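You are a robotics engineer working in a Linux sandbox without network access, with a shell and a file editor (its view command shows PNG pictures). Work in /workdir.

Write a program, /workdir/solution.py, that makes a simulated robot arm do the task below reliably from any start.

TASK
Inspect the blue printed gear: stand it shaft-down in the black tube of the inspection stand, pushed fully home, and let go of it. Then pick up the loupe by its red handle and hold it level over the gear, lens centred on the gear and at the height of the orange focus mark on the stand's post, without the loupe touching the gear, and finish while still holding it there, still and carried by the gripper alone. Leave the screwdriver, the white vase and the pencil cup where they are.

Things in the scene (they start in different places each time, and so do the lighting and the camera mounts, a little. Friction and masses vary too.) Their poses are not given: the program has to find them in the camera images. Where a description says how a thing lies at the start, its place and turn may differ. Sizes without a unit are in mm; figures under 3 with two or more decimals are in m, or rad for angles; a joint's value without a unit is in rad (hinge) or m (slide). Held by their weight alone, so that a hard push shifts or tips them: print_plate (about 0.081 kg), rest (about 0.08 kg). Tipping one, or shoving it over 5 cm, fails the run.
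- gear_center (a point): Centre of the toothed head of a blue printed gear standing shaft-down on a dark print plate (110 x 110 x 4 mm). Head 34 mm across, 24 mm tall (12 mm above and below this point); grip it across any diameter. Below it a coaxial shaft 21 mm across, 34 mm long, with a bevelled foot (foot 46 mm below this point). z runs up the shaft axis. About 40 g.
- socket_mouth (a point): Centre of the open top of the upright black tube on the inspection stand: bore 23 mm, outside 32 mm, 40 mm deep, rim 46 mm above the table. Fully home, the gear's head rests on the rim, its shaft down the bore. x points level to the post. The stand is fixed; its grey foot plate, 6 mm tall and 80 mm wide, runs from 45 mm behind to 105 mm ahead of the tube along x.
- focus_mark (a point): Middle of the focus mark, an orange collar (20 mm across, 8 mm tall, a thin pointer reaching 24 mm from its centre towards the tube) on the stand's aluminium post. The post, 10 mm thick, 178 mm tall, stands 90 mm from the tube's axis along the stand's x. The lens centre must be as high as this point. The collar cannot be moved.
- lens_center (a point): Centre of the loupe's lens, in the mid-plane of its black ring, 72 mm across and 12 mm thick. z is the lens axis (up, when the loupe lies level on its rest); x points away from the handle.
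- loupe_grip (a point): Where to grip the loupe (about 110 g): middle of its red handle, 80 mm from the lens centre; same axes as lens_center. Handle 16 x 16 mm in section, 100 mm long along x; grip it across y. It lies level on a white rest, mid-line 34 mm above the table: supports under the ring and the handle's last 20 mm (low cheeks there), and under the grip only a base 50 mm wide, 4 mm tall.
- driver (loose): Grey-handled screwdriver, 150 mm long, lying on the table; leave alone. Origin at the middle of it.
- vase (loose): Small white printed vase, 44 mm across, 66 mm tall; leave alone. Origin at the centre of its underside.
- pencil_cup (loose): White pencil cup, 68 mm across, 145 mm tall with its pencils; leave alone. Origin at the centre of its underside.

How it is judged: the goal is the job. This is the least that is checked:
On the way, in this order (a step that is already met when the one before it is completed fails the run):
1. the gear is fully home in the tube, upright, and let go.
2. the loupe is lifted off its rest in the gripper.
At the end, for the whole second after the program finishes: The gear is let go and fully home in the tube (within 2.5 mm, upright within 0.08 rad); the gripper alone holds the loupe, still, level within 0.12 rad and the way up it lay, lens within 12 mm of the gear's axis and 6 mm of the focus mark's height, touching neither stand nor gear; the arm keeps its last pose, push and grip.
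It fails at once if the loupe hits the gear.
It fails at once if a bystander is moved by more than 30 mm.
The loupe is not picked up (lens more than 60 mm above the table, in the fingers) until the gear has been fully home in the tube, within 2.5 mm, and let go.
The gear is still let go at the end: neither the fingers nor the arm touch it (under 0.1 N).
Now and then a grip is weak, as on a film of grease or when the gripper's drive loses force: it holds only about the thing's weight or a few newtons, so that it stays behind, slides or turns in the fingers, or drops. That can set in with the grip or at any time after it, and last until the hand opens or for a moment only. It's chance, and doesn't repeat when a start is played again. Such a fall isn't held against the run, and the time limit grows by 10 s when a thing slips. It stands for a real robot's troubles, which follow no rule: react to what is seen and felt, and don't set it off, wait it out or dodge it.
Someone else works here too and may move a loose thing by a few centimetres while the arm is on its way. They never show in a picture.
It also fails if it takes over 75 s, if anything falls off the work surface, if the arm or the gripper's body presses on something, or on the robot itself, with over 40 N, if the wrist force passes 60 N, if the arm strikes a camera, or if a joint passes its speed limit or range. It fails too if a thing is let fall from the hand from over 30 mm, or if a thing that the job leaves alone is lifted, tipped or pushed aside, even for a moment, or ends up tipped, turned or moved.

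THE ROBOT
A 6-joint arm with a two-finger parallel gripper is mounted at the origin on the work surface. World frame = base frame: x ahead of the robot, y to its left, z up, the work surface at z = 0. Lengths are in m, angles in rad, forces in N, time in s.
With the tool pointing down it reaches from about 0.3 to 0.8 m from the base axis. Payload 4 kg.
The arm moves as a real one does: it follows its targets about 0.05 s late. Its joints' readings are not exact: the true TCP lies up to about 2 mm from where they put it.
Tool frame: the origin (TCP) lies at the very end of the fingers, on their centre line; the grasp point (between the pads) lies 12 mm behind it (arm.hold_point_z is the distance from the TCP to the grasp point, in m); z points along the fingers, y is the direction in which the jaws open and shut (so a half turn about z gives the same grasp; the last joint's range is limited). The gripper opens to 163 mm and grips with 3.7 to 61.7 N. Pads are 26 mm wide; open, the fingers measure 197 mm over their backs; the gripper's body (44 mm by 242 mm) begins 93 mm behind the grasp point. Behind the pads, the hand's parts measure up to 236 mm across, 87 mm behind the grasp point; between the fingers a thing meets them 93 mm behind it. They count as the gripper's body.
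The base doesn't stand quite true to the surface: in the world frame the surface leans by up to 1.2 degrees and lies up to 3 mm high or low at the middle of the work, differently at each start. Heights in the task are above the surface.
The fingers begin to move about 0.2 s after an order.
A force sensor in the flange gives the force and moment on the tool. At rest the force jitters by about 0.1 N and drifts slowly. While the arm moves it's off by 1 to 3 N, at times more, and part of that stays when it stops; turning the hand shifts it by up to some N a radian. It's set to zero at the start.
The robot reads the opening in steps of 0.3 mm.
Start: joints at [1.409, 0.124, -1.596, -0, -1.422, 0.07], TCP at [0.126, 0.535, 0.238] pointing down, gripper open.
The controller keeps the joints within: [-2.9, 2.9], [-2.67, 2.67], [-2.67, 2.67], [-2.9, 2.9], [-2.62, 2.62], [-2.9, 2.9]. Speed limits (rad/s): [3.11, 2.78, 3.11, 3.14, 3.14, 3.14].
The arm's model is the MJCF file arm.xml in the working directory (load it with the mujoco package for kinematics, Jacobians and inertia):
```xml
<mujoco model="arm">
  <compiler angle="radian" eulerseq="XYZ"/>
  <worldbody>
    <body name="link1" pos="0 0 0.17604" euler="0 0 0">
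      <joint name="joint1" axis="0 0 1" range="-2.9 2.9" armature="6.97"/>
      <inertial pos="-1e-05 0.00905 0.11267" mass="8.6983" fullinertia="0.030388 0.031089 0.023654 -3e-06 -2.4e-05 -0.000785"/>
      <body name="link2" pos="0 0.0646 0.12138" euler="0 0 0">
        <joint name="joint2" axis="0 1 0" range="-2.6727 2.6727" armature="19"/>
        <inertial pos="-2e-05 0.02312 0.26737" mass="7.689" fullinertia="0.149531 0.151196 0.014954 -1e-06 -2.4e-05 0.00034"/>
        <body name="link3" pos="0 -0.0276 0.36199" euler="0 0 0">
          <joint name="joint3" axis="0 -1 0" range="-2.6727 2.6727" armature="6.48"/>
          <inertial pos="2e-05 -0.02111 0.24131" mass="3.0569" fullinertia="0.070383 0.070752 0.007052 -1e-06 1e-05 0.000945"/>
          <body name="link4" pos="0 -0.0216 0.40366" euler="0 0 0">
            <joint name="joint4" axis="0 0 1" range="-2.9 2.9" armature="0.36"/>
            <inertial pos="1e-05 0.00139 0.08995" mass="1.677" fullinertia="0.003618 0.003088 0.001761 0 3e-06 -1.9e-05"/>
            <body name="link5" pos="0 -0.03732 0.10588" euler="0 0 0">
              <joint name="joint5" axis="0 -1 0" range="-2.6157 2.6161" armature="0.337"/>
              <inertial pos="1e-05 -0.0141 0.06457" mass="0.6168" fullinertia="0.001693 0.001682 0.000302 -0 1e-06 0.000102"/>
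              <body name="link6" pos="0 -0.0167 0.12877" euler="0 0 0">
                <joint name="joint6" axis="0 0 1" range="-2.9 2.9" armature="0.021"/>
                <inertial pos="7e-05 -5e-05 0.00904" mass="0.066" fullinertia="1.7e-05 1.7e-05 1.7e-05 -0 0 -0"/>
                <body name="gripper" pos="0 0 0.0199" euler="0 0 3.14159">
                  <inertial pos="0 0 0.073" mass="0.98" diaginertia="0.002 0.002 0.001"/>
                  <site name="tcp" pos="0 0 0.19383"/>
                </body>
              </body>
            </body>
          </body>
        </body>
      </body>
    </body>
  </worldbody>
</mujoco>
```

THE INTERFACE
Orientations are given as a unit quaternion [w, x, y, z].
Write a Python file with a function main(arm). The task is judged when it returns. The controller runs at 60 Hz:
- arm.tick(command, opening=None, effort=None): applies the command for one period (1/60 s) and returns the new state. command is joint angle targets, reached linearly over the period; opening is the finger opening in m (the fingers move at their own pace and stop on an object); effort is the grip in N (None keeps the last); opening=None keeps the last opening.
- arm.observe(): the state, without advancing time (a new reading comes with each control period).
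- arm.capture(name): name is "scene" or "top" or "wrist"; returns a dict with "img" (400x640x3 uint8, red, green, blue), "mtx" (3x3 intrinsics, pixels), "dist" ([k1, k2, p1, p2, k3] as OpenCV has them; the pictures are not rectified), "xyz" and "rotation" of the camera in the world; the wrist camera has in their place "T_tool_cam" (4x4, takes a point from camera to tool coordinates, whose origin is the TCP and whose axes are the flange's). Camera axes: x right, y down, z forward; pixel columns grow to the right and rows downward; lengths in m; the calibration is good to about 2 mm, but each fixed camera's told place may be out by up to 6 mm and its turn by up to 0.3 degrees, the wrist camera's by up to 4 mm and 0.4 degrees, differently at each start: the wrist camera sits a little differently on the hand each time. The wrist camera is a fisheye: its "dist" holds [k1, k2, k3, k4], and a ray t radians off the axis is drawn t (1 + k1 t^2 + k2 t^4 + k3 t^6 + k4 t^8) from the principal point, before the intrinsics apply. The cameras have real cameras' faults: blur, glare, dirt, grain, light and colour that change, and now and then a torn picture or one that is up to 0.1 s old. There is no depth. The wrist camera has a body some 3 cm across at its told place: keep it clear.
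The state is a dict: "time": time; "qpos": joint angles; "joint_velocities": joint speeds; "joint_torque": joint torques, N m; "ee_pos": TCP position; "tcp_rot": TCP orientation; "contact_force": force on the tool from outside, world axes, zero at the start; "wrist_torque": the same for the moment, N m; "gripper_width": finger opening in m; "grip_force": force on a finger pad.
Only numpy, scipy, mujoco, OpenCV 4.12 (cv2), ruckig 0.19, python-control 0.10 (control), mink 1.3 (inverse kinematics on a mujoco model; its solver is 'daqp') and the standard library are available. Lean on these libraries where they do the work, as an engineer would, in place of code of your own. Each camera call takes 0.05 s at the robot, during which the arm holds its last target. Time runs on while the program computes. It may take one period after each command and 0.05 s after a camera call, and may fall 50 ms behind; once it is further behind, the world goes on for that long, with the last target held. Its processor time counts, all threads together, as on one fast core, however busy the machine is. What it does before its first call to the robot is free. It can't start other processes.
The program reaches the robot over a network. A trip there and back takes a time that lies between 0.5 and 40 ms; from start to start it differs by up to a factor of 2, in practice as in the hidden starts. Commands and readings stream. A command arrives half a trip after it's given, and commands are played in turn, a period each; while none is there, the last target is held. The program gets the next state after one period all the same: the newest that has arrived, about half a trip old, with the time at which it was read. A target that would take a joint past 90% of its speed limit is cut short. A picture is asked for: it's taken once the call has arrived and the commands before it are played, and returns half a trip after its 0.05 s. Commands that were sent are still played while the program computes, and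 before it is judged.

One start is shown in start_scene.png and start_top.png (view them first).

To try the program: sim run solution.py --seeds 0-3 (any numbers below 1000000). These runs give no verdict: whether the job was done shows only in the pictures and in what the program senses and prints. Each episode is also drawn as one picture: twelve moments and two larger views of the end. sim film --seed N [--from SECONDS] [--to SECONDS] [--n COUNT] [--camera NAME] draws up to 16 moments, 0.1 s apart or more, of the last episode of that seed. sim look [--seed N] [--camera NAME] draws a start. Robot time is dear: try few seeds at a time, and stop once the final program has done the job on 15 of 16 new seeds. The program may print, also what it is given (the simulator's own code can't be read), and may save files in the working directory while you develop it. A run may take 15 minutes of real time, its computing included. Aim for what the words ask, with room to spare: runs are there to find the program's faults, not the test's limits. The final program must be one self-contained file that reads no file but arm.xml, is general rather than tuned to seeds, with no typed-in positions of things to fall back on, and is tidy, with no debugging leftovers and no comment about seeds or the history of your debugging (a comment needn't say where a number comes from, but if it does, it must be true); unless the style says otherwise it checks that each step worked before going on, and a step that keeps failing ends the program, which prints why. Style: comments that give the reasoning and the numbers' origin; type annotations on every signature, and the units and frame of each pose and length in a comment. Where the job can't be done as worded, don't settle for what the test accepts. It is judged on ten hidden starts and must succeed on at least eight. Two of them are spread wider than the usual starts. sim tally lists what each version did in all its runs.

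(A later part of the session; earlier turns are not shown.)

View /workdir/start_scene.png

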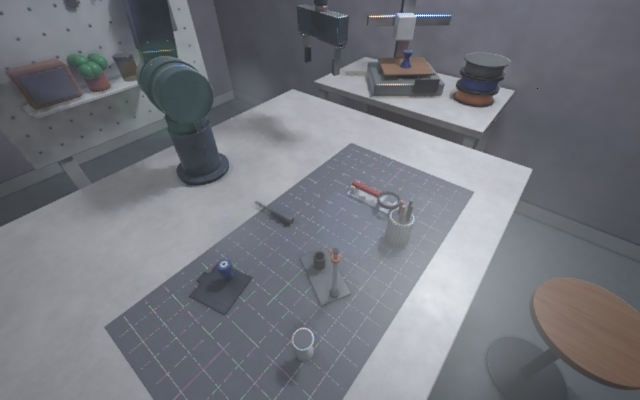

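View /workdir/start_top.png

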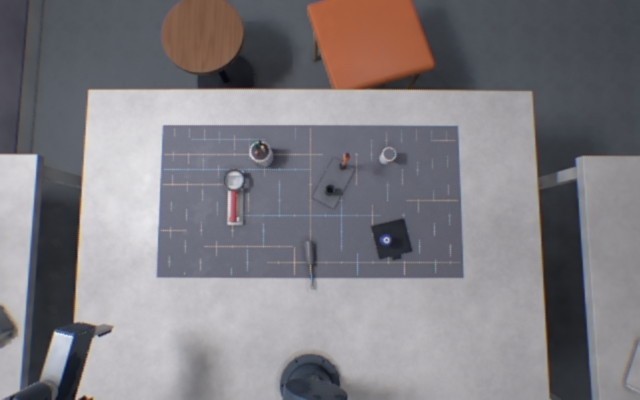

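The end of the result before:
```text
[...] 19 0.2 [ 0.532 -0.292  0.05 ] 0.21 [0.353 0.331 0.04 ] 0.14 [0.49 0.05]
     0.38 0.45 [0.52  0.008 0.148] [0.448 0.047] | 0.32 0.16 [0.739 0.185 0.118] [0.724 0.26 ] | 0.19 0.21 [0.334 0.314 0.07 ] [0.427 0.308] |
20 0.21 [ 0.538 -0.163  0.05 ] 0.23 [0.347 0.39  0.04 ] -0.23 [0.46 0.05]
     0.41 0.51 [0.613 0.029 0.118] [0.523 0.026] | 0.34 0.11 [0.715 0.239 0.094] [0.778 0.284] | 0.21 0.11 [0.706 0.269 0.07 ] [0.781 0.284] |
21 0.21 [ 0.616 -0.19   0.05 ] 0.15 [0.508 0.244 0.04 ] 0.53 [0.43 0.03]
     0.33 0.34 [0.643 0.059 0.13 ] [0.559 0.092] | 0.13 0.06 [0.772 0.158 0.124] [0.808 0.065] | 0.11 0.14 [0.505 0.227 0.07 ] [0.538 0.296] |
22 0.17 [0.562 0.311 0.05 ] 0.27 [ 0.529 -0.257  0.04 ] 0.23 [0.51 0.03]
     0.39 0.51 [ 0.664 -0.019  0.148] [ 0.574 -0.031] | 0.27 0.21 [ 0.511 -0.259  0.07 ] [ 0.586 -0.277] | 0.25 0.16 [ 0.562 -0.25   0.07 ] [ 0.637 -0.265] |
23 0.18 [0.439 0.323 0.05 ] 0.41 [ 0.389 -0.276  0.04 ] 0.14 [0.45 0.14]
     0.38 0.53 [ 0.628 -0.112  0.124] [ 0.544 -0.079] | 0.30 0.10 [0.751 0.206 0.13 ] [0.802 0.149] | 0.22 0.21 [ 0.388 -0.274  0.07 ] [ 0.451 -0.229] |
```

```bash
cd /workdir; cat > dev/p1_main.py <<'E'
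import pickle,hashlib
def main(arm):
    r=Robot(arm); d={n:[arm.capture(n) for _ in range(3)] for n in ("scene","top")}
    o=coarse(fixed_view(d['top']),fixed_view(d['scene']))
    _,_,col,tube=max(o['cands'],key=lambda c:c[0]*c[1])
    sy=np.arctan2(*(col-tube)[1::-1]); shots=[]
    Z=lambda p,z: np.array([p[0],p[1],z])
    r.tick(0.06)
    r.move(Z(tube,.23),down(sy)); shots.append(r.shot('stand'))
    for dy in (-1.3,1.3,0):
        r.move(Z(tube,.11),down(sy+dy)); shots.append(r.shot('stand'))
    r.move(Z(tube,.21)); g=o['gear']; gy=np.arctan2(g[1],g[0])
    r.move(Z(g,.21),down(gy)); shots.append(r.shot('gear'))
    for dy in (-1.3,1.3,0):
        r.move(Z(g,.11),down(gy+dy)); shots.append(r.shot('gear'))
    r.move(Z(g,.21)); g=o['grip']
    r.move(Z(g,.21),down(o['lyaw'])); shots.append(r.shot('loupe'))
    r.move(Z(g,.10)); shots.append(r.shot('loupe'))
    d.update(shots=shots,o=o,log=r.log)
    h=hashlib.md5(d['top'][0]['xyz'].tobytes()).hexdigest()[:6]
    pickle.dump(d,open(f'/workdir/dev/out/{h}.pkl','wb')); print('ID',h)
E
cat > dev/run.sh <<'E'
#!/bin/bash
# run.sh prog seeds dir
cd /workdir; mkdir -p dev/out dev/$3; sim run $1 --seeds $2 > dev/o.txt; cat dev/o.txt
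python - <<P
import re,os
for b in re.split(r'(?m)^(?=seed \d+:)',open('dev/o.txt').read()):
    s=re.match(r'seed (\d+)',b); h=re.search(r'ID (\w+)',b)
    if s and h: os.rename(f'dev/out/{h[1]}.pkl',f'dev/$3/s{int(s[1]):03d}.pkl')
P
E
chmod +x dev/run.sh; (cat dev/base.py; sed -n '2,/^if __name__/p' dev/coarse.py | head -n -1; cat dev/p1_main.py) > dev/p1.py; time dev/run.sh dev/p1.py 0,4,6,8,9,11 w
cat > dev/sheet.py <<'E'
import pickle,cv2,numpy as np,sys
d=pickle.load(open(sys.argv[1],'rb'))
ims=[np.ascontiguousarray(c['img'][...,::-1]) for c in d['shots']]
for im,c in zip(ims,d['shots']): cv2.putText(im,f"{c['tag']} {c['t']:.1f}",(5,20),0,.6,(0,255,255),2)
if len(sys.argv)>2: ims=ims[int(sys.argv[2]):int(sys.argv[3])]
while len(ims)%3: ims.append(ims[0]*0)
cv2.imwrite('/workdir/dev/m.png',np.vstack([np.hstack(ims[i:i+3]) for i in range(0,len(ims),3)]))
E
python dev/sheet.py dev/w/s000.pkl
```

View /workdir/dev/m.png

```text
seed 0: ran (19.76 s, 0.11 s of it while the program computed)
  peaks (forces smoothed over 0.04 s; joint_speed as a share of its limit): {'wrist_N': 2.12, 'joint_speed': 0.57}
  printed:
    ID a97397
seed 4: ran (20.03 s, 0.09 s of it while the program computed)
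  peaks (forces smoothed over 0.04 s; joint_speed as a share of its limit): {'wrist_N': 2.17, 'joint_speed': 0.57}
  printed:
    ID 4344c0
seed 6: ran (20.77 s, 0.14 s of it while the program computed)
  peaks (forces smoothed over 0.04 s; joint_speed as a share of its limit): {'wrist_N': 2.19, 'joint_speed': 0.57}
  printed:
    ID d52776
seed 8: ran (19.68 s, 0.1 s of it while the program computed)
  peaks (forces smoothed over 0.04 s; joint_speed as a share of its limit): {'wrist_N': 2.18, 'joint_speed': 0.57}
  printed:
    ID 68cc06
seed 9: ran (19.62 s, 0.16 s of it while the program computed)
  peaks (forces smoothed over 0.04 s; joint_speed as a share of its limit): {'wrist_N': 2.16, 'joint_speed': 0.57}
  printed:
    ID 705a3d
seed 11: ran (20.82 s, 0.12 s of it while the program computed)
  peaks (forces smoothed over 0.04 s; joint_speed as a share of its limit): {'wrist_N': 2.13, 'joint_speed': 0.57}
  printed:
    ID 991b1d
seed 0 drawn, picture: /workdir/pics/film_31_0.png
seed 4 drawn, picture: /workdir/pics/film_31_4.png
seed 6 drawn, picture: /workdir/pics/film_31_6.png
seed 8 drawn, picture: /workdir/pics/film_31_8.png
seed 9 drawn, picture: /workdir/pics/film_31_9.png
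seed 11 drawn, picture: /workdir/pics/film_31_11.png
6 run

real	0m43.056s
user	0m0.059s
sys	0m0.018s
```

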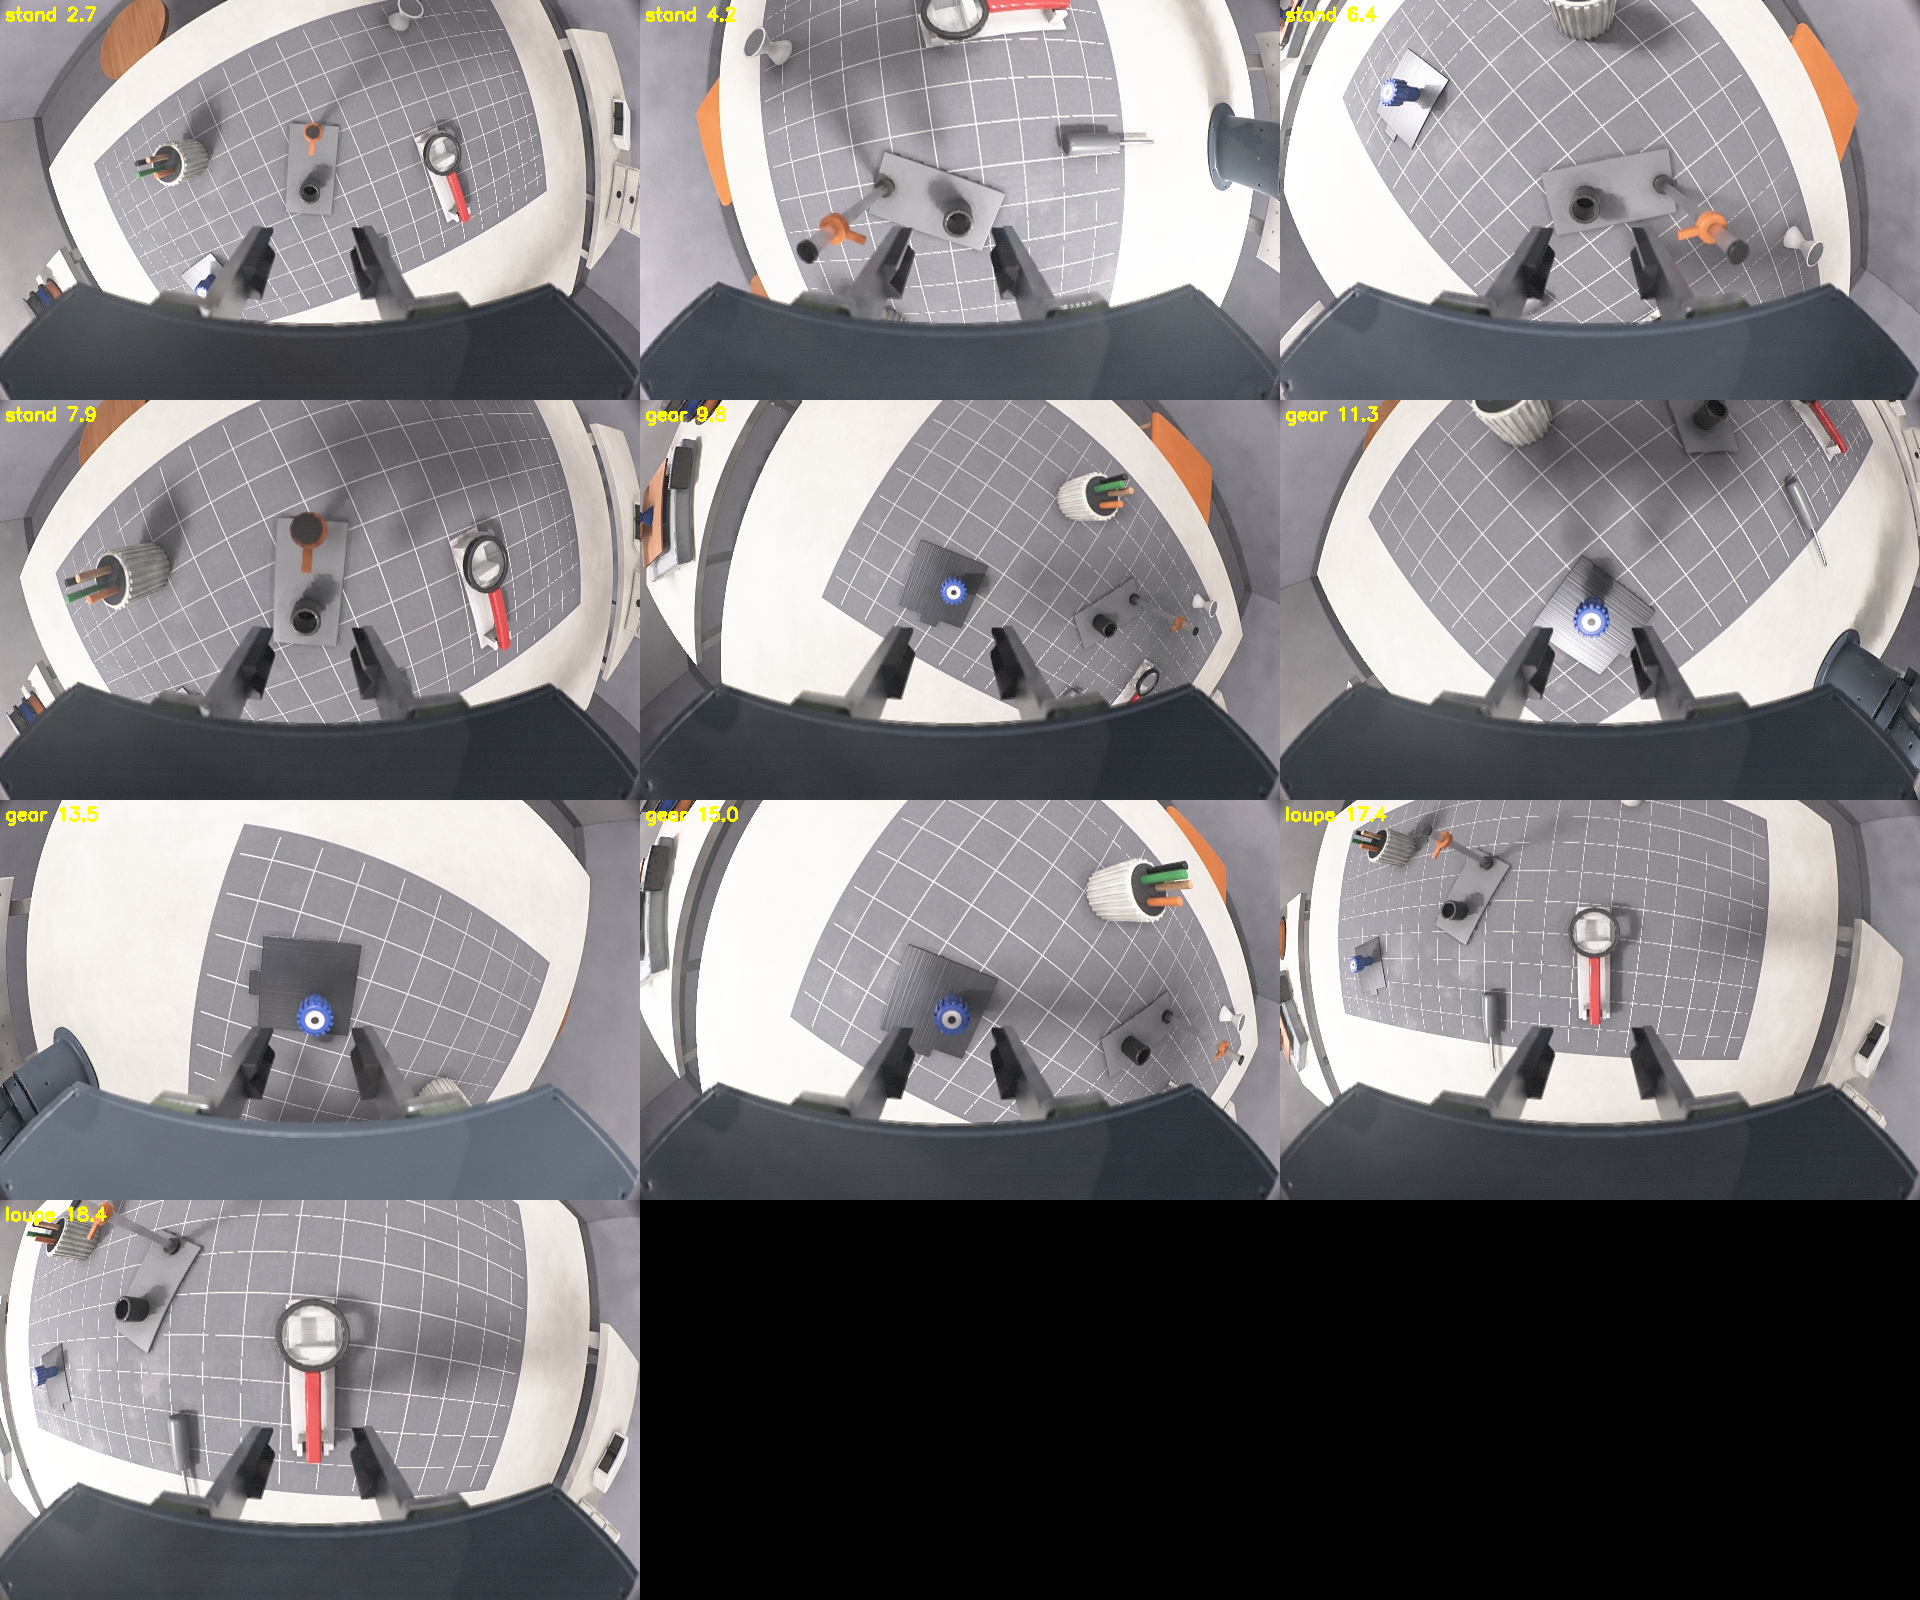

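```bash
cd /workdir/dev; python - <<'E'
import pickle,cv2,numpy as np
rows=[]
for s in (0,4,6,8,9,11):
    d=pickle.load(open(f'w/s{s:03d}.pkl','rb'))['shots']
    r=[cv2.resize(d[i]['img'][175:255,272:352,::-1],None,fx=4,fy=4,interpolation=cv2.INTER_CUBIC) for i in (1,2,3,5,7)]
    r.append(cv2.resize(d[9]['img'][80:280,212:412,::-1],(320,320),interpolation=cv2.INTER_CUBIC))
    rows.append(np.hstack(r))
cv2.imwrite('m.png',np.vstack(rows))
E
```

View /workdir/dev/m.png

View /workdir/pics/film_31_8.png

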